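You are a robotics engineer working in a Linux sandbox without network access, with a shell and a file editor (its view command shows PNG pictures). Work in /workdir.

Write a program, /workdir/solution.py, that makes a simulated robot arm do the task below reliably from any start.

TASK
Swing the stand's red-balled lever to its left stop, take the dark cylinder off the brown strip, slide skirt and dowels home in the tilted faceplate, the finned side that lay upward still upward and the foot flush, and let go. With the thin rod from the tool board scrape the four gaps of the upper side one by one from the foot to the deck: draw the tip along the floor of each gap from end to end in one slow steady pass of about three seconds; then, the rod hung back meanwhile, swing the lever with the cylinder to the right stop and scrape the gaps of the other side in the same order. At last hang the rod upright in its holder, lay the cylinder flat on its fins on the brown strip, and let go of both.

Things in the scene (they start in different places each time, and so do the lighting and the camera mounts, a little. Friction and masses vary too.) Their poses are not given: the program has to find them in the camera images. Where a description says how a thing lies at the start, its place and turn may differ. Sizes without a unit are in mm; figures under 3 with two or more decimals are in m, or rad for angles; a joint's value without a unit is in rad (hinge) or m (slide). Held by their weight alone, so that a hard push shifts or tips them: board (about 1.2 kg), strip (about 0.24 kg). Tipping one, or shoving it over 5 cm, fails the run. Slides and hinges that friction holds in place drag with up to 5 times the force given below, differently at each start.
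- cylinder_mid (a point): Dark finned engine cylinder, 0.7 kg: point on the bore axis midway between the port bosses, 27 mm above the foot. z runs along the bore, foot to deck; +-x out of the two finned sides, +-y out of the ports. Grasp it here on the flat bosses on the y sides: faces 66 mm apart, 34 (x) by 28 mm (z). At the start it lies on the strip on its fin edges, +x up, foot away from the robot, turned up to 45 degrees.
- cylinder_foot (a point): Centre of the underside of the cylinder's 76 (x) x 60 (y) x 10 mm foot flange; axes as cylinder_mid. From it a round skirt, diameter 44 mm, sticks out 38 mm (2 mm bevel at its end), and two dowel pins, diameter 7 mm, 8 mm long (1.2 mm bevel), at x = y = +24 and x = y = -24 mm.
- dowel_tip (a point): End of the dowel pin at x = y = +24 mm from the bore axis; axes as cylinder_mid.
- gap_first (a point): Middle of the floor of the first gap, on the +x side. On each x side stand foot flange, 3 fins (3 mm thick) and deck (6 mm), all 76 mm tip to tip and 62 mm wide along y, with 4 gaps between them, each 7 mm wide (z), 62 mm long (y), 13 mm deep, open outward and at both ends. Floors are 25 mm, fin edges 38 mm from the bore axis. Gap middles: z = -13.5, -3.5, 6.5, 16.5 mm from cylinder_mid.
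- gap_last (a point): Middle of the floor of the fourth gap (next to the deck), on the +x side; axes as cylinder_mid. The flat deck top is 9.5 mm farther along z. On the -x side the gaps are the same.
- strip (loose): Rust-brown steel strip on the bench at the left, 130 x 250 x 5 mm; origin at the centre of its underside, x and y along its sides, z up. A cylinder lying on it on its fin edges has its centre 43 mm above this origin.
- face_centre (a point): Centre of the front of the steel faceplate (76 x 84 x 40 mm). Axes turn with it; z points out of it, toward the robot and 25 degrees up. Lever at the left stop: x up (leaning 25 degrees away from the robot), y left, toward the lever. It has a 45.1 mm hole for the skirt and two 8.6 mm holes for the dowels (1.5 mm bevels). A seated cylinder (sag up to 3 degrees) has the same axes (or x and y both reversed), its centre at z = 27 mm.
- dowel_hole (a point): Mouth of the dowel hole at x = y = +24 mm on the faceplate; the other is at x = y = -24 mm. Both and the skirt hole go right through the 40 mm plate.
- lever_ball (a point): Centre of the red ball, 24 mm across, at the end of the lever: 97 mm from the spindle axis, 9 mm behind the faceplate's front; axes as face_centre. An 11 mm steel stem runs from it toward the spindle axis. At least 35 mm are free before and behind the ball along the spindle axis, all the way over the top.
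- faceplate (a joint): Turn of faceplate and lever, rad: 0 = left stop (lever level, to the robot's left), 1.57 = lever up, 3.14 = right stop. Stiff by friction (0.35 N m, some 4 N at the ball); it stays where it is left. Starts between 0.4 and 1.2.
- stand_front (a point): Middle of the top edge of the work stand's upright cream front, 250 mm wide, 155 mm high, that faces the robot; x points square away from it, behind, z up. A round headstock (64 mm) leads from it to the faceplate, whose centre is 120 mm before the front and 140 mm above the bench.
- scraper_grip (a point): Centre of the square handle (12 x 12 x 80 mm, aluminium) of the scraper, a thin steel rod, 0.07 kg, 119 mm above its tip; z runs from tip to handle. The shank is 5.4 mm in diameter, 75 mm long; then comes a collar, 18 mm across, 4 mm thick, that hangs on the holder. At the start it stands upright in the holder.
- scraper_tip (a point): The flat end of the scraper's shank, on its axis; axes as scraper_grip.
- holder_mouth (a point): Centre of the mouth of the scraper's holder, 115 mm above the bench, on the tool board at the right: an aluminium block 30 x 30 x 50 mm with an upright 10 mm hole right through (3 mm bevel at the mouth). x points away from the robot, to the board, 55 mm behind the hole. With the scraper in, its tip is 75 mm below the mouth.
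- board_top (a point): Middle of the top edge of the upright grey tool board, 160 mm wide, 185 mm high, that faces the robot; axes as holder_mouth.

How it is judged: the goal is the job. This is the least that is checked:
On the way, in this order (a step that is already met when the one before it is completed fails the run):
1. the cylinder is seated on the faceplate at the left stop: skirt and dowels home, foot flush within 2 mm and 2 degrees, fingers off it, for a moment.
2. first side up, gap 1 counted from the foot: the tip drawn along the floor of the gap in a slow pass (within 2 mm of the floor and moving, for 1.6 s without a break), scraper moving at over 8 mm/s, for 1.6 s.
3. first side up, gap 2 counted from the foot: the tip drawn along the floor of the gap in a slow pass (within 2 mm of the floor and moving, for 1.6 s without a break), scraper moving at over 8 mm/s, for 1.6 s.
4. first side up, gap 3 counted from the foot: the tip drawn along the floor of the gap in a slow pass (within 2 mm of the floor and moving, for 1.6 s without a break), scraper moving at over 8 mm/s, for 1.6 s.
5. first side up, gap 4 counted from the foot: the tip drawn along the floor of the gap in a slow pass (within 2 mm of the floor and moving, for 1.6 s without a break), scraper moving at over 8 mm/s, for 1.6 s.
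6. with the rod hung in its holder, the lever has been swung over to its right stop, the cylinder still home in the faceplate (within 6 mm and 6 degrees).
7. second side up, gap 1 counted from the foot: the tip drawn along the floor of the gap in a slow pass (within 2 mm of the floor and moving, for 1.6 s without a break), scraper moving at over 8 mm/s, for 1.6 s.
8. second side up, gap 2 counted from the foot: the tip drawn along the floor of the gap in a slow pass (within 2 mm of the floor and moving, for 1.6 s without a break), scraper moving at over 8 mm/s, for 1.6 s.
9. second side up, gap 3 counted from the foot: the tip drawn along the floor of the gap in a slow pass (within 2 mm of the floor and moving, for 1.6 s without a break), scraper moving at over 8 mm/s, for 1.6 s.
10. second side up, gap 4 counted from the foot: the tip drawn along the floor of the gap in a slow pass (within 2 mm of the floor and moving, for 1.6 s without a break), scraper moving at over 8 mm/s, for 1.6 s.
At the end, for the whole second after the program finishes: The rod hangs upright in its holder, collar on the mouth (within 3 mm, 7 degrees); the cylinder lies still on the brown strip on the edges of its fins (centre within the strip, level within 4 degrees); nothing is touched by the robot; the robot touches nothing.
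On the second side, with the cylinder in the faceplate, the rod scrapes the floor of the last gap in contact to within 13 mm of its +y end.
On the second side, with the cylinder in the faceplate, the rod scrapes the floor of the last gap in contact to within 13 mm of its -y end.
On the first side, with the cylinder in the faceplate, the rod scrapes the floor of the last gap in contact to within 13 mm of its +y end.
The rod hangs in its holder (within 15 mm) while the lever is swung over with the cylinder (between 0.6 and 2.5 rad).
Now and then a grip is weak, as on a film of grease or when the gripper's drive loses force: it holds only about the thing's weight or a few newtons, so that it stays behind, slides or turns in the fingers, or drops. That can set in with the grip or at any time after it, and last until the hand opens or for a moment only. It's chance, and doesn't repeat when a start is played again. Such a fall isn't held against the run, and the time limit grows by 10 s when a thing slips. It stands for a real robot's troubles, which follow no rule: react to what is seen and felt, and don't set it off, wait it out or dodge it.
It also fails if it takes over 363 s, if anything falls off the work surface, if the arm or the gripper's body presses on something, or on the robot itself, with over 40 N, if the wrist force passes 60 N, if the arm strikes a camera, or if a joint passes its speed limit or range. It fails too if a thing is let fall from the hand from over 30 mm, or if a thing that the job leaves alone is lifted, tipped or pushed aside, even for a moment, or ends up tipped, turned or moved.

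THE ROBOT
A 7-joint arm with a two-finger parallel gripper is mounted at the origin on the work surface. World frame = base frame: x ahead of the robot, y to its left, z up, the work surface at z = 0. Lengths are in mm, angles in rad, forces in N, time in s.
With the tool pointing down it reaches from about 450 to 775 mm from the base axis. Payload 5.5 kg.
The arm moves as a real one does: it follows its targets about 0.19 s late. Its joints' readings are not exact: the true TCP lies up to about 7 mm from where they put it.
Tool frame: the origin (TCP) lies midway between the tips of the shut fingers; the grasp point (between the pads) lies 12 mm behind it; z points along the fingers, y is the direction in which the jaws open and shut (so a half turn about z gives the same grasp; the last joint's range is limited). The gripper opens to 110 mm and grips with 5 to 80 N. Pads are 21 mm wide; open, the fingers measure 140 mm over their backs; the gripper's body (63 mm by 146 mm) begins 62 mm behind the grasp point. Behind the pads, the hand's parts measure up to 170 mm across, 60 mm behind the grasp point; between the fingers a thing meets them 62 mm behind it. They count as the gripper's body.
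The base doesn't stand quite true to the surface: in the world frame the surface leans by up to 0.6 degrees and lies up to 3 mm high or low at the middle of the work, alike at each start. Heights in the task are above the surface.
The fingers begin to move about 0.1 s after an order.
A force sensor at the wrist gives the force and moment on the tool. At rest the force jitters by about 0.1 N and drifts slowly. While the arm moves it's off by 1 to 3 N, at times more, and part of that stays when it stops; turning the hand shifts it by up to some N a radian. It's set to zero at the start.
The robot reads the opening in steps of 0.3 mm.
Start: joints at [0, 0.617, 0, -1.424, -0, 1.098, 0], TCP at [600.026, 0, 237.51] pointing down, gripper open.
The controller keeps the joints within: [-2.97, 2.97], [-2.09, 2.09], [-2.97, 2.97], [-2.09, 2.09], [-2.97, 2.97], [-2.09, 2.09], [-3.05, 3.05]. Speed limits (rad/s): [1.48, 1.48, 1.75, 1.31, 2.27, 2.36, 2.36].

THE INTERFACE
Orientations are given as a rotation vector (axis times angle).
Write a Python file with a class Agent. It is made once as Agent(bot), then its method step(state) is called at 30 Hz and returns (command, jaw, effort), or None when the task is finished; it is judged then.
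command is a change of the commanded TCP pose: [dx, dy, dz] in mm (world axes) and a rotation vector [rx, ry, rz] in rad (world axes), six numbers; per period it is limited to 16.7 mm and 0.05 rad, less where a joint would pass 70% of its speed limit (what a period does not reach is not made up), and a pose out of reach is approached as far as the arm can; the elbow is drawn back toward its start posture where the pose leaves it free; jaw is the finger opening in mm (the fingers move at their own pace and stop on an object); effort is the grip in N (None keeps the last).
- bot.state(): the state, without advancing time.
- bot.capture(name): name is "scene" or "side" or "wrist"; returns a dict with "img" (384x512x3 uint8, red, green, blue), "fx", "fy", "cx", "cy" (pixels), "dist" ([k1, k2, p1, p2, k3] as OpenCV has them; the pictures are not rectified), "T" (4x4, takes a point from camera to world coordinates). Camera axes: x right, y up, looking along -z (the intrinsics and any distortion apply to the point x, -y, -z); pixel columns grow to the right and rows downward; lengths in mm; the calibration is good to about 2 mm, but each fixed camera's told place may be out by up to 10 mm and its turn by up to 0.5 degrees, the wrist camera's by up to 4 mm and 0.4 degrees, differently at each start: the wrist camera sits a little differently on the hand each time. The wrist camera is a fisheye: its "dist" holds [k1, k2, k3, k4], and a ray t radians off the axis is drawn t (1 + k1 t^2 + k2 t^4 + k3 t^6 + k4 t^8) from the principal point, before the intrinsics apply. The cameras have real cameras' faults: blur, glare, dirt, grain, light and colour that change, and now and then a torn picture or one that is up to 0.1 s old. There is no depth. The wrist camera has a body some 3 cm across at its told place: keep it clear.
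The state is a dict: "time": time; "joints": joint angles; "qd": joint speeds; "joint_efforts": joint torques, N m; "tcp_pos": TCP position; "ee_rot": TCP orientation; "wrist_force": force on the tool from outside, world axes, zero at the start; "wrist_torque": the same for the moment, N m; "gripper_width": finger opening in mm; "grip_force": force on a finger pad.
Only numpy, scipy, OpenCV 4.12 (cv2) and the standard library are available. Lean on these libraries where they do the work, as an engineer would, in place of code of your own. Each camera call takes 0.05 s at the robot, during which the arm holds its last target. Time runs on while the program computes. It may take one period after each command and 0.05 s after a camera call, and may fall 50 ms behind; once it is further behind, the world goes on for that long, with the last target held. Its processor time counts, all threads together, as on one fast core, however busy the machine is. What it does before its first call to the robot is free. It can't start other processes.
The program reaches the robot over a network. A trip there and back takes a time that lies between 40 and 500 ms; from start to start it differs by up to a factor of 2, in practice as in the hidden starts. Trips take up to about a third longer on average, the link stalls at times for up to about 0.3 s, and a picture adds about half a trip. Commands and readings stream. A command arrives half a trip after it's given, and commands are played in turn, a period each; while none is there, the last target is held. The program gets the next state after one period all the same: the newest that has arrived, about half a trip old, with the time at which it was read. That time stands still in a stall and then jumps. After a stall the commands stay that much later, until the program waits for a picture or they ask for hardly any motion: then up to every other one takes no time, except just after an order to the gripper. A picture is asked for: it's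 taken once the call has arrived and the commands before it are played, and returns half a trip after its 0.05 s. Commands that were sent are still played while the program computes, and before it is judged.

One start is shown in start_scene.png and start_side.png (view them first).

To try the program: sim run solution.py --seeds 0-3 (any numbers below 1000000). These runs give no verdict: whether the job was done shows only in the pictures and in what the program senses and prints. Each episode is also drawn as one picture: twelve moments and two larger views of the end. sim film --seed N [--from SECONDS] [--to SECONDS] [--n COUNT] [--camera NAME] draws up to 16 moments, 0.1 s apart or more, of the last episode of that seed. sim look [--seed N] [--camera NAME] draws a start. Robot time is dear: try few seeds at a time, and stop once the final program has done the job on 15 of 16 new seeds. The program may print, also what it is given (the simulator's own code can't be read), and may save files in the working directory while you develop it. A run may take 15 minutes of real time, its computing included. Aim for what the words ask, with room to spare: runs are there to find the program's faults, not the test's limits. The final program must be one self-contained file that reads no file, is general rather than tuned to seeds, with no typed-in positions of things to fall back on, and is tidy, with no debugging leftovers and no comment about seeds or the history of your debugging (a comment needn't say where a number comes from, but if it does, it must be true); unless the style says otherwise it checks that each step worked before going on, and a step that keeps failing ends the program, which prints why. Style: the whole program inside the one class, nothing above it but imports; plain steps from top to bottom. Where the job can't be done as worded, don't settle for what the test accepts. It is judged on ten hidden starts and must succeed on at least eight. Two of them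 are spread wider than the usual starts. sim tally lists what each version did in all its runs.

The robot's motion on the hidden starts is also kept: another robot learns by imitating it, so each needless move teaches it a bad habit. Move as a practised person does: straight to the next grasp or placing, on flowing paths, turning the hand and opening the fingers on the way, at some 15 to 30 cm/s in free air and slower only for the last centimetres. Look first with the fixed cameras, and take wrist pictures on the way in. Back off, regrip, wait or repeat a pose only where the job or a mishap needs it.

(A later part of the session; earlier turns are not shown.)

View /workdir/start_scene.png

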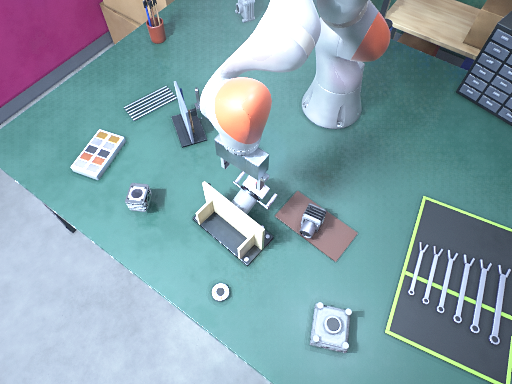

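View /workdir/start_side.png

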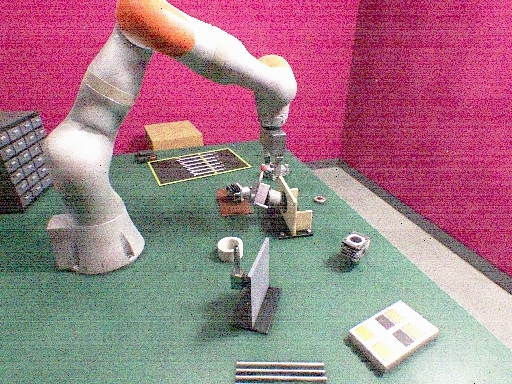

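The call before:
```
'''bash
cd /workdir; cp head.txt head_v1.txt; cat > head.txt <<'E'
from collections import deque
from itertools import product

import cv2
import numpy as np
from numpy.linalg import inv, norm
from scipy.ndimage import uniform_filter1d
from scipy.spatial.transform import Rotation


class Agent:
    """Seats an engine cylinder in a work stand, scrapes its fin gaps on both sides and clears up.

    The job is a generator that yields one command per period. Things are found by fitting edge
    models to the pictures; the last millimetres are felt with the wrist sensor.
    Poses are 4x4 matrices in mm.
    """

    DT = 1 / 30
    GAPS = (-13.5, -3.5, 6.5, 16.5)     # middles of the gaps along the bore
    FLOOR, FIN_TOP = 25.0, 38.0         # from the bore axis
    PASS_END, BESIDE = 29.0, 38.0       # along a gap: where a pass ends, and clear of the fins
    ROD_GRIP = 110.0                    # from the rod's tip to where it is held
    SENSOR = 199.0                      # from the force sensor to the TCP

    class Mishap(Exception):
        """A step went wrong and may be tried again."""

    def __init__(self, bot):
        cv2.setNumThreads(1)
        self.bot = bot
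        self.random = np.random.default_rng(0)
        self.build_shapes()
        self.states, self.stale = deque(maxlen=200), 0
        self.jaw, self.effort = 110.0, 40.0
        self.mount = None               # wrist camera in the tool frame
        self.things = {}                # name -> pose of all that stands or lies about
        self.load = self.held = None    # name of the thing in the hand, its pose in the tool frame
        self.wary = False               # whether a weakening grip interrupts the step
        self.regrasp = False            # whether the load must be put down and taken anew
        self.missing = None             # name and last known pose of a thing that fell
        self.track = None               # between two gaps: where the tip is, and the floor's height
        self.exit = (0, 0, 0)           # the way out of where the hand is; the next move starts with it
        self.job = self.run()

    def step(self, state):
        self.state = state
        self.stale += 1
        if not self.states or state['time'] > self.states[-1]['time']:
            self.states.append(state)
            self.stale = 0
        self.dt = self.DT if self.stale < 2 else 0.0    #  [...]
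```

```text
seed 1: ran (59.08 s, 1.78 s of it while the program computed)
  peaks (forces smoothed over 0.04 s; joint_speed as a share of its limit): {'wrist_N': 29.93, 'joint_speed': 0.49}
  printed:
    tag 1045688
       0.7 strip [566.047 347.898   0.   ] [-17.944 420.622  43.057] 0.712
       0.7 stand [614.954 -43.67   -0.655] 0.723 0.695
       1.2 go 1 0 [67.489 31.701]
       3.3 see stand [ 0.107  0.655 -0.203 -0.001 -0.003 -0.    -0.   ] 0.728 0.695
       3.3 see stand [ 0.441 -0.345  0.346  0.001 -0.002 -0.001  0.026] 0.76 0.646
       7.8 swung -0.026 [-0.175  0.575  0.292] 11.795 17.199 22.62
      8.1 s  Lever at the left stop
       8.1 go 1 0 [33.392 34.534]
      10.6 lying [-4.052  2.416  2.547] 0.847
      10.6 see strip [ 2.36   1.007  2.52   0.002 -0.001  0.009] 0.894
      12.3 board [ 531.813 -337.11    -1.576] 0.681 [-129.14  -276.956   -0.619]
      12.3 gripped 65.772 79.922
      12.3 go 10 0 [146.52  17.25]
      12.3   arcs [27.885 32.531 26.483 33.975 17.411 16.944 35.466  5.169  1.871  0.   ]
      15.8 see load [0.82 0.81] [-0.357 -0.121 -0.539]
      15.8 see stand [-0.181  0.748  0.672 -0.001 -0.003 -0.001  0.001] 0.775 0.001
      21.9 seated [ 0.276 -0.238 -1.161] [ 0.004  0.005 -0.   ] [ 4.222 -1.635 14.154] 0.0
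      22.2 see stand [-0.155 -0.487 -0.466  0.004  0.004 -0.     0.008] 0.498 0.009
      22.2 depth 0.636 [[ 0.529  0.273  0.335  0.695  0.593  0.268  0.184  0.231  0.194  0.089  0.046]
     [-0.16   4.038  8.194 11.143 16.852 20.42  23.854 27.807 31.896 36.132 40.016]]
     22.2 s  Mishap in mount_cylinder: the cylinder is not home
      22.7 see stand [ 0.03  -0.024  0.111  0.001  0.002  0.     0.003] 0.512 0.011
      22.7 depth 0.532 [[ 0.554  0.335  0.366  0.68   0.616  0.176  0.197  0.233  0.218  0.122  0.091]
     [-0.204  4.283  8.071 11.029 16.855 20.388 23.873 28.024 31.919 35.831 39.442]]
      23.0 go 1 0 [18.944 34.534]
      24.4 see stand [ 0.537 -0.343  0.189  0.001  0.001 -0.    -0.004] 0.734 0.007
      24.4 see cylinder [-0.077  0.044  0.025 -0.    -0.002  0.001] 0.95
      24.4 see cylinder [-0.077  0.044  0.025 -0.    -0.002  0.001] 0.95
      24.4 see cylinder [ 0.119  0.006  0.933 -0.001 -0.002  0.   ] 0.696
      24.4 seated depth 0.824 1.01
      26.0 gripped 65.772 79.993
      26.7 seated [-0.698  0.163 -0.878] [-0.002 -0.012  0.001] [ 9.582  1.301 14.073] 0.0
      27.0 see stand [-0.334  0.291 -0.245  0.     0.002 -0.     0.001] 0.497 0.008
      27.0 depth 0.571 [[ 0.591  0.323  0.409  0.648  0.582  0.176  0.22   0.211  0.11   0.1    0.064]
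     [-0.374  4.102  7.902 10.848 16.594 20.267 23.613 27.556 32.039 36.082 40.248]]
     27.0 s  Mishap in mount_cylinder: the cylinder is not home
      27.5 see stand [-0.104  0.091 -0.062  0.     0.001 -0.     0.002] 0.479 0.01
      27.5 depth 0.653 [[ 0.582  0.254  0.348  0.661  0.582  0.17   0.216  0.169  0.113  0.028 -0.006]
     [-0.208  4.245  8.015 10.978 16.746 20.312 23.556 27.691 31.964 36.14  39.98 ]]
      27.9 go 1 0 [19.262 34.534]
      29.3 see stand [ 0.357 -0.292  0.314 -0.    -0.001 -0.    -0.004] 0.739 0.007
      29.3 see cylinder [-0.027  0.04  -0.304 -0.     0.002  0.001] 0.932
      29.3 see cylinder [-0.033  0.041 -0.304 -0.     0.002  0.001] 0.934
      29.3 see cylinder [ 0.085  0.001  0.582 -0.    -0.     0.   ] 0.701
      29.3 seated depth 0.495 0.992
      30.9 gripped 65.772 79.992
      31.5 seated [-0.775  0.088 -1.166] [-0.    -0.01   0.001] [ 8.701  1.367 13.62 ] 0.0
      31.8 see stand [-0.373  0.269 -0.279  0.     0.001 -0.     0.003] 0.508 0.009
      31.8 depth 0.439 [[ 0.576  0.284  0.355  0.671  0.558  0.136  0.186  0.166  0.147  0.084  0.116]
     [-0.366  4.028  7.84  10.787 16.562 19.894 23.44  27.399 31.595 35.872 40.095]]
     31.8 s  Mishap in mount_cylinder: the cylinder is not home
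      32.3 see stand [ 0.064 -0.037  0.04   0.     0.     0.     0.   ] 0.508 0.01
      32.3 depth 0.43 [[ 0.565  0.381  0.358  0.652  0.591  0.154  0.217  0.141  0.176  0.095  0.046]
     [-0.393  3.574  7.788 10.754 16.501 19.959 23.862 27.548 31.497 36.282 39.925]]
      32.7 go 1 0 [18.858 34.534]
      34.0 see stand [ 0.491 -0.328  0.207 -0.    -0.001 -0.    -0.004] 0.732 0.006
      34.0 see cylinder [-0.052  0.038 -0.265 -0.001  0.001  0.001] 0.935
      34.0 see cylinder [-0.052  0.038 -0.265 -0.001  0.001  0.001] 0.935
      34.0 see cylinder [-0.024  0.032 -0.644 -0.001  0.004  0.001] 0.699
      34.0 seated depth 0.534 0.995
      35.7 gripped 65.772 79.992
      36.4 seated [-0.693  0.151 -1.155] [-0.002 -0.01   0.001] [ 9.293  1.699 14.521] 0.0
      36.7 see stand [-0.481  0.268 -0.3    0.001  0.     0.     0.001] 0.495 0.007
      36.7 depth 0.459 [[ 0.586  0.361  0.324  0.653  0.599  0.173  0.252  0.196  0.125  0.074  0.017]
     [-0.392  4.454  7.815 10.745 16.517 20.085 23.481 27.415 31.484 36.142 40.04 ]]
     36.7 s  Mishap in mount_cylinder: the cylinder is not home
      37.2 see stand [-0.044  0.057  0.093 -0.001  0.001  0.     0.001] 0.503 0.008
      37.2 depth 0.397 [[ 0.577  0.376  0.392  0.655  0.566  0.202  0.215  0.208  0.145  0.091  0.107]
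     [-0.337  4.076  7.853 10.782 16.566 19.887 23.806 27.53  31.523 36.151 40.051]]
      37.5 go 1 0 [18.955 34.534]
      38.9 see stand [ 0.62  -0.341  0.201 -0.    -0.001 -0.    -0.003] 0.748 0.005
      38.9 see cylinder [-0.064  0.048 -0.3   -0.     0.001  0.001] 0.934
      38.9 see cylinder [-0.065  0.047 -0.299 -0.     0.001  0.001] 0.934
      38.9 see cylinder [ 0.062 -0.004  0.583 -0.001 -0.001  0.001] 0.7
      38.9 seated depth 0.499 0.994
      40.5 gripped 65.772 79.989
      42.3 seated [-1.151  0.056 -5.001] [-0.    -0.014  0.001] [-0.295  0.406  2.661] 0.0
     42.4 s  Mishap in mount_cylinder: the foot does not bear on the faceplate
      42.8 see stand [-0.562  0.278  0.057  0.     0.002  0.     0.002] 0.529 0.007
      42.8 depth -4.501 [[ 0.554  0.166  0.289  0.657  0.148  0.148  0.169  0.166  0.189  0.113  0.065]
     [ 0.755  4.241  7.569 10.762 15.752 19.947 23.626 28.01  32.03  35.962 39.872]]
      43.2 go 2 0 [16.287 34.534]
      43.2   arcs [1.464 0.   ]
      44.5 see stand [ 0.653 -0.358 -0.029 -0.    -0.001 -0.    -0.003] 0.735 0.004
      44.5 see cylinder [-0.053  0.067 -0.422 -0.001  0.002  0.001] 0.926
      44.5 see cylinder [-0.054  0.066 -0.422 -0.001  0.002  0.001] 0.926
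      44.5 see cylinder [-0.072  0.05  -0.814 -0.     0.003  0.001] 0.704
      44.5 seated depth 0.377 0.986
      46.2 gripped 65.772 79.997
      48.0 seated [-1.093  0.111 -5.023] [-0.001 -0.013  0.001] [-0.464  0.594  3.543] 0.0
     48.0 s  Mishap in mount_cylinder: the foot does not bear on the faceplate
      48.5 see stand [-0.607  0.332 -0.043  0.     0.    -0.     0.003] 0.521 0.007
      48.5 depth -4.326 [[ 0.517  0.215  0.333  0.63   0.147  0.138  0.134  0.115  0.163  0.038  0.049]
     [ 0.634  3.587  7.562 10.672 15.703 19.988 23.764 27.691 31.901 36.049 39.855]]
      48.8 go 2 0 [16.303 34.534]
      48.8   arcs [1.449 0.   ]
      50.2 see stand [ 0.544 -0.331  0.035 -0.    -0.001 -0.    -0.003] 0.745 0.004
      50.2 see cylinder [-0.061  0.083 -0.372 -0.001  0.001  0.002] 0.932
      50.2 see cylinder [-0.061  0.083 -0.373 -0.001  0.001  0.002] 0.933
      50.2 see cylinder [-0.022  0.054 -0.707 -0.001  0.004  0.002] 0.693
      50.2 seated depth 0.428 0.992
      51.8 gripped 65.772 79.997
      52.5 seated [-0.815  0.18  -1.229] [-0.002 -0.011  0.002] [ 8.86   1.858 13.784] 0.0
      52.8 see stand [-0.565  0.368 -0.23  -0.     0.001  0.     0.002] 0.513 0.006
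      52.8 depth 0.326 [[ 0.573  0.389  0.358  0.654  0.541  0.141  0.211  0.137  0.101  0.079  0.087]
     [-0.423  4.207  7.725 10.671 16.527 20.008 23.349 27.696 31.417 36.13  40.007]]
     52.8 s  Mishap in mount_cylinder: the cylinder is not home
      53.3 see stand [-0.092  0.1    0.009 -0.     0.    -0.     0.002] 0.492 0.008
      53.3 depth 0.346 [[ 0.585  0.298  0.357  0.652  0.568  0.129  0.138  0.169  0.122  0.069  0.118]
     [-0.355  4.347  7.892 10.815 16.556 20.096 23.959 27.569 31.412 36.199 39.951]]
      53.7 go 1 0 [18.916 34.534]
      55.0 see stand [ 0.441 -0.378  0.231  0.    -0.001 -0.    -0.003] 0.747 0.005
      55.0 see cylinder [-0.045  0.062 -0.254 -0.001  0.001  0.002] 0.937
      55.0 see cylinder [-0.045  0.062 -0.254 -0.001  0.001  0.002] 0.937
      55.0 see cylinder [ 0.085  0.023  0.611 -0.001 -0.001  0.002] 0.688
      55.0 seated depth 0.546 0.997
      56.7 gripped 65.772 79.989
      57.4 seated [-0.691  0.127 -1.146] [-0.002 -0.01   0.002] [ 9.222  1.746 14.55 ] 0.0
      57.6 see stand [-0.317  0.275 -0.217 -0.     0.001  0.     0.001] 0.479 0.006
      57.6 depth 0.395 [[ 0.568  0.283  0.347  0.678  0.547  0.144  0.161  0.188  0.094  0.079  0.079]
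     [-0.514  4.508  7.695 10.627 16.371 19.794 23.784 27.429 31.515 36.029 39.882]]
     57.6 s  Mishap in mount_cylinder: the cylinder is not home
     57.6 s  Stopped: mount_cylinder keeps failing: the cylinder is not home
seed 2: ran (127.49 s, 1.93 s of it while the program computed)
  peaks (forces smoothed over 0.04 s; joint_speed as a share of its limit): {'wrist_N': 29.55, 'joint_speed': 0.52}
  printed:
    tag 1059157
       0.6 strip [374.181 247.683  -0.   ] [-219.881  260.99    44.912] 0.632
       0.6 stand [589.361  25.079  -1.859] 0.717 0.89
       1.1 go 1 0 [83.581 31.706]
       3.3 see stand [ 1.153  0.788  0.12  -0.002 -0.002 -0.001  0.   ] 0.684 0.89
       3.3 see stand [ 1.199 -0.135  0.678  0.001 -0.004 -0.003  0.014] 0.732 0.889
       7.5 swung -0.017 [-0.127  0.303  0.299] 11.723 16.314 22.62
      7.7 s  Lever at the left stop
       7.7 go 1 0 [33.562 34.534]
       9.9 lying [-29.247   8.566   0.852] 0.862
       9.9 see strip [-1.255  0.922  0.594  0.    -0.001  0.012] 0.843
      11.6 board [ 563.433 -205.442   -1.935] 0.803 [   0.539 -232.832   -2.96 ]
      11.6 gripped 65.772 79.917
      11.6 go 2 0 [116.95  17.25]
      11.6   arcs [0.664 0.   ]
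      14.1 see load [0.671 0.659] [-0.351 -0.125 -0.869]
      14.1 see stand [-0.146  0.461 -0.128  0.002 -0.001 -0.     0.   ] 0.595 0.0
      20.1 seated [ 0.062 -0.134 -0.883] [ 0.003  0.    -0.   ] [ 3.423 -0.783 13.98 ] 0.0
      20.4 see stand [ 0.26  -0.353 -0.244  0.001 -0.001 -0.002  0.002] 0.45 0.003
      20.4 depth 0.802 [[ 0.453  0.088  0.039  0.559  0.034  0.189  0.076  0.029  0.01  -0.094 -0.117]
     [ 0.415  4.045  7.518 10.5   16.089 19.715 23.952 27.779 31.86  35.963 40.025]]
     20.4 s  Mishap in mount_cylinder: the cylinder is not home
      20.9 see stand [-0.023  0.024  0.04   0.    -0.001 -0.001  0.   ] 0.447 0.003
      20.9 depth 0.793 [[ 0.444  0.121  0.053  0.596  0.039  0.187  0.074  0.027 -0.007 -0.089 -0.12 ]
     [ 0.44   3.5    7.518 10.519 16.03  19.706 23.989 27.799 31.926 35.993 39.97 ]]
      21.2 go 1 0 [18.35  34.534]
      22.4 see stand [-0.088 -0.347 -0.071 -0.001 -0.    -0.001  0.003] 0.695 0.006
      22.4 see cylinder [-0.129  0.038  0.881  0.001 -0.01   0.   ] 0.94
      22.4 see cylinder [-0.246  0.027 -0.401  0.001 -0.006 -0.   ] 0.934
      22.4 see cylinder [-0.17   0.022 -0.724  0.    -0.     0.   ] 0.658
      22.4 seated depth 1.679 1.0
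      24.0 gripped 65.772 79.99
      24.6 seated [-0.531  0.171  0.029] [-0.001 -0.018 -0.   ] [ 8.992  0.56  13.038] 0.0
      24.9 see stand [-0.071  0.343 -0.066  0.001 -0.001 -0.001 -0.002] 0.491 0.005
      24.9 depth 1.163 [[ 0.19   0.097  0.069  0.515  0.023  0.187  0.115  0.107 -0.033 -0.072 -0.102]
     [ 0.133  3.893  8.016 11.387 16.123 19.926 23.732 27.7   31.849 35.955 39.99 ]]
     24.9 s  Mishap in mount_cylinder: the cylinder is not home
      25.4 see stand [ 0.017 -0.054  0.028  0.001 -0.001 -0.001 -0.001] 0.495 0.003
      25.4 depth 1.158 [[ 0.349  0.096  0.1    0.536  0.017  0.106  0.121  0.105  0.001 -0.07  -0.096]
     [ 1.209  3.858  8.403 11.252 16.024 19.438 23.734 27.54  31.683 36.094 39.939]]
      25.7 go 1 0 [19.273 34.534]
      27.0 see stand [-0.128 -0.292 -0.06  -0.001  0.    -0.     0.002] 0.691 0.005
      27.0 see cylinder [-0.044  0.049  0.29  -0.    -0.002  0.001] 0.949
      27.0 see cylinder [-0.044  0.049  0.29  -0.    -0.002  0.001] 0.949
      27.0 see cylinder [ 0.095  0.016  1.165 -0.001 -0.003  0.001] 0.651
      27.0 seated depth 1.089 1.009
      28.5 gripped 65.772 79.984
      29.2 seated [-0.582  0.112 -0.504] [-0.002 -0.011  0.001] [ 9.5    0.044 13.551] 0.0
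      29.4 see stand [-0.048  0.268 -0.01   0.002 -0.    -0.    -0.002] 0.484 0.004
      29.4 depth 0.609 [[ 0.466  0.096  0.04   0.547  0.032  0.21   0.141  0.112 -0.015 -0.055 -0.097]
     [ 0.575  3.889  7.6   10.605 16.173 19.856 23.809 27.519 31.783 36.003 40.037]]
     29.4 s  Mishap in mount_cylinder: the cylinder is not home
      29.9 see stand [ 0.104 -0.021 -0.014  0.001 -0.001 -0.    -0.001] 0.486 0.003
      29.9 depth 0.644 [[ 0.476  0.094  0.04   0.559  0.049  0.194  0.144  0.078 -0.023 -0.06  -0.101]
     [ 0.409  3.882  8.033 10.488 16.248 19.896 23.922 27.829 31.94  35.934 39.97 ]]
      30.2 go 1 0 [19.008 34.534]
      31.4 see stand [ 0.228 -0.358  0.104 -0.002 -0.    -0.     0.001] 0.681 0.004
      31.4 see cylinder [-0.056  0.059 -0.398 -0.001  0.003  0.002] 0.939
      31.4 see cylinder [-0.056  0.059 -0.398 -0.001  0.003  0.002] 0.939
      31.4 see cylinder [ 0.083  0.04   0.454 -0.001  0.001  0.002] 0.658
      31.4 seated depth 0.401 0.999
      33.0 gripped 65.772 80.018
      33.7 seated [-0.665  0.224 -1.127] [-0.003 -0.008  0.002] [ 8.78   0.956 13.545] 0.0
      33.9 see stand [-0.218  0.397  0.052  0.     0.    -0.    -0.003] 0.488 0.001
      33.9 depth -0.003 [[ 0.459  0.117  0.534  0.024  0.073  0.218  0.117  0.009 -0.057 -0.074 -0.121]
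     [-0.003  3.847  9.812 12.139 16.091 19.599 23.843 27.851 31.929 36.091 40.006]]
     33.9 s  Mishap in mount_cylinder: the cylinder is not home
      34.3 see stand [-0.054 -0.03  -0.071  0.001 -0.    -0.    -0.001] 0.491 0.001
      34.3 depth 0.103 [[ 0.418  0.118  0.013  0.016  0.054  0.171  0.13   0.01  -0.041 -0.067 -0.121]
     [ 0.168  3.955  7.793 12.082 16.141 19.761 23.872 27.9   31.827 36.027 39.939]]
      34.6 go 1 0 [18.586 34.414]
      36.0 see stand [ 0.28  -0.44   0.048 -0.001 -0.     0.     0.001] 0.73 0.002
      36.0 see cylinder [-0.041  0.05  -0.417 -0.001  0.003  0.002] 0.945
      36.0 see cylinder [-0.041  0.049 -0.417 -0.001  0.003  0.002] 0.945
      36.0 see cylinder [ 0.104  0.081  0.435 -0.001  0.002  0.002] 0.69
      36.0 seated depth 0.382 1.005
      37.5 gripped 65.772 80.012
      38.2 seated [-0.605  0.271 -1.114] [-0.003 -0.007  0.002] [ 8.346  1.522 13.556] 0.0
      38.4 see stand [-0.206  0.476 -0.017  0.001 -0.    -0.    -0.001] 0.488 0.001
      38.4 depth 0.093 [[ 0.446  0.105  0.015  0.028  0.052  0.189  0.131  0.017 -0.046 -0.075 -0.132]
     [ 0.017  3.959  7.793 12.131 15.881 19.692 23.91  28.059 31.8   36.105 39.994]]
     38.7 s  Cylinder seated, pushed with 14 N
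      38.7 go 2 0 [ 8.903 28.158]
      38.7   arcs [3.258 0.   ]
< truncated lines 215-349 >
....366 34.534]
      33.0 see stand [-0.658  0.202  0.25   0.     0.001 -0.     0.002] 0.666 -0.011
      33.0 see cylinder [ 0.326 -0.114  0.864  0.003  0.008 -0.004] 0.896
      33.0 see cylinder [ 0.326 -0.114  0.864  0.003  0.008 -0.004] 0.895
      33.0 see cylinder [ 0.161 -0.025  0.393  0.002  0.003 -0.003] 0.621
      33.0 seated depth 1.669 0.956
      34.5 gripped 65.772 79.777
      35.1 seated [-0.443 -0.103  0.166] [ 0.003 -0.004 -0.004] [ 7.272  1.264 14.393] 0.0
      35.3 see stand [ 0.606 -0.19  -0.307 -0.001 -0.001 -0.    -0.001] 0.443 -0.012
      35.3 depth 1.702 [[ 0.349  0.454  0.104  0.542  0.115  0.196  0.103  0.05  -0.012 -0.025 -0.059]
     [-0.215  3.948  7.368 11.979 16.412 19.557 23.877 28.382 31.81  36.102 40.204]]
     35.3 s  Mishap in mount_cylinder: the cylinder is not home
      35.8 see stand [-0.003  0.039  0.045 -0.    -0.001 -0.    -0.   ] 0.449 -0.012
      35.8 depth 1.703 [[ 0.361  0.438  0.086  0.557  0.11   0.197  0.145  0.029 -0.039 -0.054 -0.076]
     [-0.241  3.906  7.253 12.035 16.376 19.507 23.494 28.482 32.026 36.083 40.063]]
      36.1 go 1 0 [19.01  34.534]
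      37.3 see stand [-0.589  0.148  0.265  0.001  0.001  0.     0.001] 0.665 -0.011
      37.3 see cylinder [ 0.321 -0.179  0.882  0.003  0.007 -0.005] 0.901
      37.3 see cylinder [ 0.321 -0.179  0.882  0.003  0.007 -0.005] 0.901
      37.3 see cylinder [ 0.167 -0.107  0.433  0.002  0.003 -0.004] 0.616
      37.3 seated depth 1.686 0.961
      38.9 gripped 65.772 79.78
      39.5 seated [-0.424 -0.131  0.177] [ 0.003 -0.005 -0.004] [ 7.41   1.352 14.104] 0.0
      39.7 see stand [ 0.567 -0.189 -0.289 -0.    -0.001 -0.    -0.002] 0.441 -0.013
      39.7 depth 1.664 [[ 0.363  0.418  0.115  0.547  0.108  0.177  0.101  0.075 -0.019 -0.02  -0.06 ]
     [-0.24   3.874  7.224 11.983 16.552 19.914 24.091 28.226 31.851 35.836 40.056]]
     39.7 s  Mishap in mount_cylinder: the cylinder is not home
      40.1 see stand [ 0.014  0.004  0.018 -0.    -0.    -0.    -0.001] 0.444 -0.013
      40.1 depth 1.686 [[ 0.362  0.444  0.091  0.533  0.101  0.216  0.131  0.032 -0.033 -0.049 -0.086]
     [-0.229  3.937  7.33  11.964 16.408 19.622 23.644 28.246 31.889 35.964 40.132]]
      40.5 go 1 0 [19.005 34.534]
      41.7 see stand [-0.437  0.251  0.304  0.     0.001 -0.     0.002] 0.666 -0.011
      41.7 see cylinder [ 0.31  -0.139  0.81   0.003  0.007 -0.004] 0.9
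      41.7 see cylinder [ 0.31  -0.14   0.81   0.003  0.007 -0.004] 0.9
      41.7 see cylinder [ 0.16  -0.048  0.348  0.003  0.003 -0.003] 0.617
      41.7 seated depth 1.614 0.96
      43.2 gripped 65.772 79.808
      43.9 seated [-0.486 -0.158  0.106] [ 0.004 -0.005 -0.004] [ 7.408  0.92  14.304] 0.0
      44.1 see stand [ 0.4   -0.243 -0.307 -0.    -0.001 -0.    -0.001] 0.439 -0.012
      44.1 depth 1.626 [[ 0.381  0.418  0.106  0.573  0.149  0.205  0.053  0.062 -0.022 -0.048 -0.095]
     [-0.228  3.879  7.444 12.064 16.516 19.579 23.936 28.435 31.819 35.743 40.107]]
     44.1 s  Mishap in mount_cylinder: the cylinder is not home
      44.5 see stand [-0.021  0.007  0.045 -0.    -0.    -0.    -0.   ] 0.439 -0.012
      44.5 depth 1.622 [[ 0.374  0.428  0.11   0.552  0.108  0.204  0.145  0.027 -0.011 -0.02  -0.068]
     [-0.23   3.941  7.268 12.047 16.458 19.524 23.562 28.313 31.898 35.891 40.161]]
      44.8 go 1 0 [19.106 34.534]
      46.1 see stand [-0.446  0.219  0.252  0.001  0.001 -0.     0.001] 0.663 -0.011
      46.1 see cylinder [ 0.308 -0.136  0.824  0.003  0.007 -0.004] 0.907
      46.1 see cylinder [ 0.308 -0.136  0.824  0.003  0.007 -0.004] 0.907
      46.1 see cylinder [ 0.154 -0.049  0.386  0.002  0.003 -0.003] 0.623
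      46.1 seated depth 1.628 0.967
      47.6 gripped 65.772 79.811
      48.2 seated [-0.453 -0.141  0.12 ] [ 0.004 -0.005 -0.004] [ 7.49   1.09  14.081] 0.0
      48.5 see stand [ 0.475 -0.223 -0.305 -0.    -0.001 -0.    -0.001] 0.435 -0.012
      48.5 depth 1.636 [[ 0.357  0.414  0.129  0.55   0.12   0.215  0.135  0.075 -0.006 -0.069 -0.072]
     [-0.225  3.861  7.263 12.065 16.507 19.456 23.53  28.257 31.938 36.05  40.185]]
     48.5 s  Mishap in mount_cylinder: the cylinder is not home
      48.9 see stand [ 1.304  0.247 -0.945 -0.003 -0.001  0.    -0.003] 0.434 -0.015
      48.9 depth 2.626 [[ 0.351  0.434  0.079  0.526  0.13   0.247  0.122  0.019 -0.008 -0.042 -0.082]
     [-0.063  4.081  7.592 11.95  16.548 19.977 23.677 28.292 32.181 35.976 40.163]]
      49.2 go 1 0 [18.011 34.534]
      50.5 see stand [-1.352  0.021  1.285  0.002  0.002 -0.     0.002] 0.635 -0.013
      50.5 see cylinder [ 0.288 -0.171  0.665  0.004  0.007 -0.005] 0.901
      50.5 see cylinder [ 0.288 -0.171  0.665  0.004  0.007 -0.005] 0.901
      50.5 see cylinder [ 0.126 -0.116  0.223  0.003  0.003 -0.004] 0.608
      50.5 seated depth 1.469 0.961
      52.0 gripped 65.772 79.799
      52.6 seated [-0.496 -0.184 -0.036] [ 0.005 -0.005 -0.005] [ 7.561  1.091 14.224] 0.0
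      52.8 see stand [ 0.119 -0.276 -0.357  0.    -0.001  0.     0.   ] 0.438 -0.013
      52.8 depth 1.535 [[ 0.371  0.42   0.141  0.56   0.164  0.135  0.13   0.052  0.006 -0.029 -0.085]
     [-0.234  3.84   7.4   11.995 16.812 20.043 23.408 28.106 31.95  35.902 40.057]]
     52.8 s  Mishap in mount_cylinder: the cylinder is not home
     52.8 s  Stopped: mount_cylinder keeps failing: the cylinder is not home
seed 4: ran (131.47 s, 1.65 s of it while the program computed)
  peaks (forces smoothed over 0.04 s; joint_speed as a share of its limit): {'wrist_N': 32.49, 'joint_speed': 0.5}
  printed:
    tag 1056820
       0.6 strip [383.991 348.708  -0.   ] [-256.295  274.551   43.069] 0.651
       0.6 stand [637.938 -32.478  -0.543] 0.781 0.905
       1.1 go 1 0 [24.751 31.716]
       3.3 see stand [-0.493  0.752 -0.342 -0.002 -0.001 -0.     0.   ] 0.678 0.905
       3.3 see stand [-0.072 -0.029  0.039 -0.    -0.001 -0.    -0.011] 0.697 0.879
       8.4 swung -0.031 [0.357 1.131 0.43 ] 6.324 10.354 22.62
      8.9 s  Lever at the left stop
       8.9 go 1 0 [33.157 34.534]
      11.7 lying [ 0.228 -2.35   0.946] 0.85
      11.7 see strip [ 1.99  -0.417  2.207  0.002 -0.    -0.003] 0.845
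      13.4 board [ 494.768 -337.486   -0.967] 0.677 [-106.121 -320.379    0.772]
      13.4 gripped 65.772 79.921
      13.4 go 2 0 [121.311  17.25 ]
      13.4   arcs [0.603 0.   ]
      15.9 see load [0.752 0.714] [ 0.152 -0.025 -0.227]
      15.9 see stand [-0.118  0.983  0.429  0.001 -0.     0.001 -0.   ] 0.747 -0.0
      22.8 seated [ 0.8   -0.764 -0.328] [ 0.002 -0.001  0.   ] [ 3.521 -1.118 13.92 ] 0.0
      23.0 see stand [ 1.155 -1.216 -0.193  0.002  0.001 -0.     0.003] 0.499 0.003
      23.0 depth 1.104 [[ 0.467  0.189  0.663  0.726  0.142  0.141  0.108  0.164  0.077  0.024  0.01 ]
     [-0.05   4.351  8.318 11.248 16.36  20.091 23.973 27.803 31.592 35.977 40.   ]]
     23.0 s  Mishap in mount_cylinder: the cylinder is not home
      23.6 see stand [-0.011  0.01   0.058  0.001  0.001 -0.     0.005] 0.511 0.008
      23.6 depth 1.07 [[ 0.456  0.179  0.624  0.731  0.164  0.156  0.091  0.092  0.051  0.012 -0.017]
     [-0.054  3.915  8.318 11.218 16.443 20.05  23.859 27.75  31.591 35.937 40.036]]
      23.9 go 1 0 [18.82  34.534]
      25.2 see stand [-0.167  0.175  0.699  0.001  0.002 -0.001 -0.   ] 0.726 0.008
      25.2 see cylinder [-0.024 -0.019 -0.084 -0.     0.001 -0.   ] 0.919
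      25.2 see cylinder [-0.024 -0.018 -0.084 -0.     0.001 -0.   ] 0.918
      25.2 see cylinder [ 0.055 -0.01   0.741 -0.    -0.002 -0.   ] 0.669
      25.2 seated depth 0.716 0.979
      26.8 gripped 65.772 79.996
      27.5 seated [-0.69  -0.042 -0.934] [ 0.001 -0.01  -0.   ] [ 8.581  0.187 13.341] 0.0
      27.8 see stand [ 0.119 -0.083 -0.708  0.001  0.001  0.    -0.002] 0.542 0.006
      27.8 depth 0.966 [[ 0.459  0.212  0.564  0.654  0.407  0.113  0.165  0.173  0.106 -0.012 -0.046]
     [-0.011  3.309  8.195 11.094 17.683 19.716 23.618 27.592 32.119 36.002 39.867]]
     27.8 s  Mishap in mount_cylinder: the cylinder is not home
      28.3 see stand [-0.018 -0.073  0.143  0.001  0.001  0.    -0.002] 0.539 0.004
      28.3 depth 0.846 [[ 0.513  0.261  0.557  0.647  0.068  0.087  0.151  0.181  0.072 -0.025 -0.044]
     [ 0.135  3.205  8.042 10.945 16.016 19.765 23.633 27.667 31.979 36.082 40.037]]
      28.6 go 1 0 [19.006 34.534]
      29.9 see stand [-0.02   0.131  0.577 -0.001  0.001 -0.001 -0.   ] 0.737 0.004
      29.9 see cylinder [ 0.04  -0.015 -0.397  0.     0.004 -0.   ] 0.917
      29.9 see cylinder [ 0.04  -0.016 -0.397  0.     0.004 -0.   ] 0.917
      29.9 see cylinder [ 0.14   0.018  1.677  0.    -0.006 -0.   ] 0.664
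      29.9 seated depth 0.403 0.977
      31.6 gripped 65.772 79.947
      33.4 seated [-1.033 -0.067 -5.096] [-0.    -0.011 -0.   ] [-0.311 -1.57   3.17 ] 0.0
     33.4 s  Mishap in mount_cylinder: the foot does not bear on the faceplate
      33.9 see stand [ 0.154 -0.196 -0.518 -0.002 -0.001 -0.     0.001] 0.543 0.006
      33.9 depth -4.009 [[ 0.696  0.295  0.648  0.068  0.083  0.078  0.109  0.116  0.078 -0.026 -0.069]
     [ 0.546  3.454  7.906 12.036 16.273 20.187 23.761 27.89  31.624 36.007 39.967]]
      34.2 go 2 0 [16.083 34.534]
      34.2   arcs [1.736 0.   ]
      35.5 see stand [ 0.189 -0.016  0.432 -0.     0.    -0.001 -0.002] 0.702 0.004
      35.5 see cylinder [ 0.018 -0.01  -0.392  0.     0.004 -0.   ] 0.928
      35.5 see cylinder [ 0.018 -0.01  -0.392  0.     0.004 -0.   ] 0.928
      35.5 see cylinder [ 0.154  0.011  1.67  -0.    -0.006 -0.   ] 0.691
      35.5 seated depth 0.408 0.988
      37.1 gripped 65.772 79.98
      37.9 seated [-0.527 -0.025 -1.234] [ 0.    -0.006 -0.   ] [ 7.269 -0.497 13.307] 0.0
      38.3 see stand [-0.091 -0.049 -0.564  0.002  0.001  0.    -0.003] 0.532 0.001
      38.3 depth 0.62 [[ 0.687  0.17   0.559  0.636  0.013  0.07   0.159  0.125  0.104 -0.026  0.03 ]
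     [ 0.547  3.137  7.845 10.742 16.05  19.895 23.947 27.788 32.051 36.016 40.11 ]]
     38.6 s  Cylinder seated, pushed with 13 N
      38.6 go 2 0 [ 8.747 28.153]
      38.6   arcs [5.827 0.   ]
      41.2 see board [ 1.654  3.738 -1.573  0.001 -0.     0.01 ] 0.789
      41.2 hanging [0.676 0.747 0.764 0.708 0.63  0.623 0.572 0.564 0.586]
      43.0 gripped 11.832 70.003
      43.0 go 1 0 [52.25  39.688]
      45.7 see load [0.791 0.778] [ 0.363 -0.037  0.003]
      45.7 see stand [-0.215  0.189  0.364 -0.001 -0.004 -0.002 -0.001] 0.725 0.001
      45.7 see cylinder [-0.011  0.019 -0.397  0.    -0.    -0.   ] 0.774
      45.7 see cylinder [-0.011  0.019 -0.397  0.    -0.    -0.   ] 0.774
      45.7 see cylinder [-0.013 -0.021 -0.696  0.001  0.002 -0.   ] 0.512
      45.7 seated depth 0.403 0.834
      51.7 pass 24.25 24.58 0.0 [2.6 6.1 4.7 3.8 4.8 4.1 4.3 3.8 3.7 3.9 3.6 3.2] [ 2.362 -0.581  0.125]
      51.9 see load [0.74  0.742] [0.31  0.224 0.289]
     51.9 s  Gap 1 scraped: 2.9 s without a break, floor at 24.6 mm, 2.4 to 6.3 N
      57.0 pass 24.197 24.181 0.349 [2.  4.  3.8 3.6 4.2 4.  3.7 3.8 3.8 3.4 2.8 2.6] [2.36  0.468 1.03 ]
      57.2 see load [0.788 0.807] [ 1.338  0.227 -0.18 ]
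     57.2 s  Gap 2 scraped: 2.9 s without a break, floor at 24.2 mm, 2.0 to 4.4 N
      62.3 pass 23.797 23.792 1.088 [2.1 4.4 4.6 3.7 3.6 3.2 3.3 3.2 3.3 3.5 3.9 3. ] [ 2.953 -0.619  1.08 ]
      62.5 see load [0.764 0.76 ] [0.181 0.038 0.066]
     62.5 s  Gap 3 scraped: 2.9 s without a break, floor at 23.8 mm, 2.1 to 4.6 N
      67.7 pass 23.209 23.283 1.195 [2.  4.5 3.9 4.  4.  4.  3.7 3.7 3.8 3.2 3.5 2.5] [2.972 0.465 1.175]
      67.9 see load [0.779 0.754] [0.027 0.062 0.006]
     67.9 s  Gap 4 scraped: 2.9 s without a break, floor at 23.3 mm, 2.0 to 4.5 N
      67.9 go 1 0 [20.718 52.246]
      70.4 see load [0.781 0.796] [ 0.628  0.255 -0.086]
      70.4 see board [ 0.054  0.155 -0.654  0.002  0.001  0.003] 0.783
      73.0 hung 0.083
     73.3 s  Rod hung in its holder
      73.3 go 2 0 [25.643 35.682]
      73.3   arcs [10.02  0.  ]
      76.3 see stand [ 0.131 -0.284 -1.043 -0.001 -0.003 -0.    -0.   ] 0.682 0.001
      76.3 see stand [ 0.033 -0.048 -0.005  0.001 -0.002  0.    -0.004] 0.715 0.001
      83.8 swung 3.189 [-1.265 -1.281  2.345] 8.262 12.452 22.62
     84.0 s  Lever at the right stop
      84.0 go 5 0 [13.58  28.171]
      84.0   arcs [2.548 0.016 9.964 0.726 0.   ]
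      86.2 see board [ 0.005  0.413 -0.209  0.003  0.001 -0.001] 0.802
      86.2 hanging [0.565 0.607 0.682 0.749 0.746 0.694 0.603 0.576 0.561]
      87.8 gripped 11.832 70.002
      87.8 go 1 0 [51.595 39.678]
      90.6 see load [0.808 0.773] [ 0.329  0.024 -0.156]
      90.6 see stand [-0.545  0.548  0.9   -0.001 -0.001 -0.002  0.   ] 0.76 3.142
      90.6 see cylinder [-0.019  0.018 -0.434  0.     0.001 -0.   ] 0.736
      90.6 see cylinder [-0.019  0.018 -0.433  0.     0.001 -0.   ] 0.736
      90.6 see cylinder [-0.002 -0.006  0.672 -0.001 -0.002  0.   ] 0.438
      90.6 seated depth 0.366 0.796
      96.7 pass 24.05 24.278 0.005 [2.1 5.6 3.8 3.9 4.8 4.1 4.4 4.4 4.3 3.6 3.4 2.9] [ 2.269 -0.473  0.423]
      96.9 see load [0.745 0.717] [ 0.09   0.173 -0.11 ]
     96.9 s  Gap 1 scraped: 2.9 s without a break, floor at 24.3 mm, 2.1 to 5.6 N
     102.0 pass 23.895 23.911 0.431 [2.  4.  4.  3.5 4.6 4.1 3.7 3.7 3.6 3.1 3.3 2.3] [2.113 0.819 1.505]
     102.2 see load [0.799 0.752] [ 0.163 -0.001 -0.053]
    102.2 s  Gap 2 scraped: 2.9 s without a break, floor at 23.9 mm, 2.0 to 4.6 N
     107.2 pass 23.594 23.64 0.732 [2.  3.9 4.  3.8 3.4 3.1 3.8 3.5 3.7 3.7 3.5 3. ] [ 2.537 -0.376  0.555]
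     107.5 see load [0.771 0.722] [ 0.04   0.084 -0.068]
    107.5 s  Gap 3 scraped: 2.9 s without a break, floor at 23.6 mm, 2.0 to 4.3 N
     112.6 pass 23.123 23.161 1.181 [2.1 4.2 4.  3.9 3.8 4.1 4.2 4.  3.2 3.2 3.4 2.7] [2.576 0.823 1.06 ]
     112.8 see load [0.75  0.733] [ 0.159  0.045 -0.051]
    112.8 s  Gap 4 scraped: 2.9 s without a break, floor at 23.2 mm, 2.1 to 4.4 N
     112.8 go 1 0 [20.595 52.325]
     115.3 see load [0.809 0.763] [ 0.082  0.156 -0.044]
     115.3 see board [-0.064  0.191 -0.033  0.002 -0.     0.002] 0.791
     118.1 hung -0.5
    118.3 s  Rod hung in its holder
     118.3 go 1 0 [27.381 34.122]
     121.0 see stand [ 0.551 -0.372  0.147 -0.001  0.002 -0.001  0.001] 0.679 3.143
     121.0 see cylinder [-0.048 -0.033  0.697 -0.    -0.006 -0.   ] 0.915
     121.0 see cylinder [-0.168 -0.044 -0.576 -0.    -0.002 -0.001] 0.914
     121.0 see cylinder [-0.046 -0.022  0.295 -0.    -0.003 -0.   ] 0.666
     121.0 seated depth 1.496 0.975
     122.6 gripped 65.772 79.999
     123.9 go 1 0 [ 23.061 156.052]
     126.7 see load [0.843 0.803] [-0.182  0.086  0.312]
     128.4 laid -0.7 [-1.751 -2.296 12.715]
     128.7 go 1 0 [39.204 39.204]
     130.1 lying [-0.048  0.138 -0.685] 0.86
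    130.1 s  Cylinder on the strip, 0 mm from its middle
    130.1 s  Done
seed 1 drawn, picture: /workdir/pics/film_40_1.png
seed 2 drawn, picture: /workdir/pics/film_40_2.png
seed 3 drawn, picture: /workdir/pics/film_40_3.png
seed 4 drawn, picture: /workdir/pics/film_40_4.png
4 run

real	2m51.986s
user	0m0.032s
sys	0m0.011s
```

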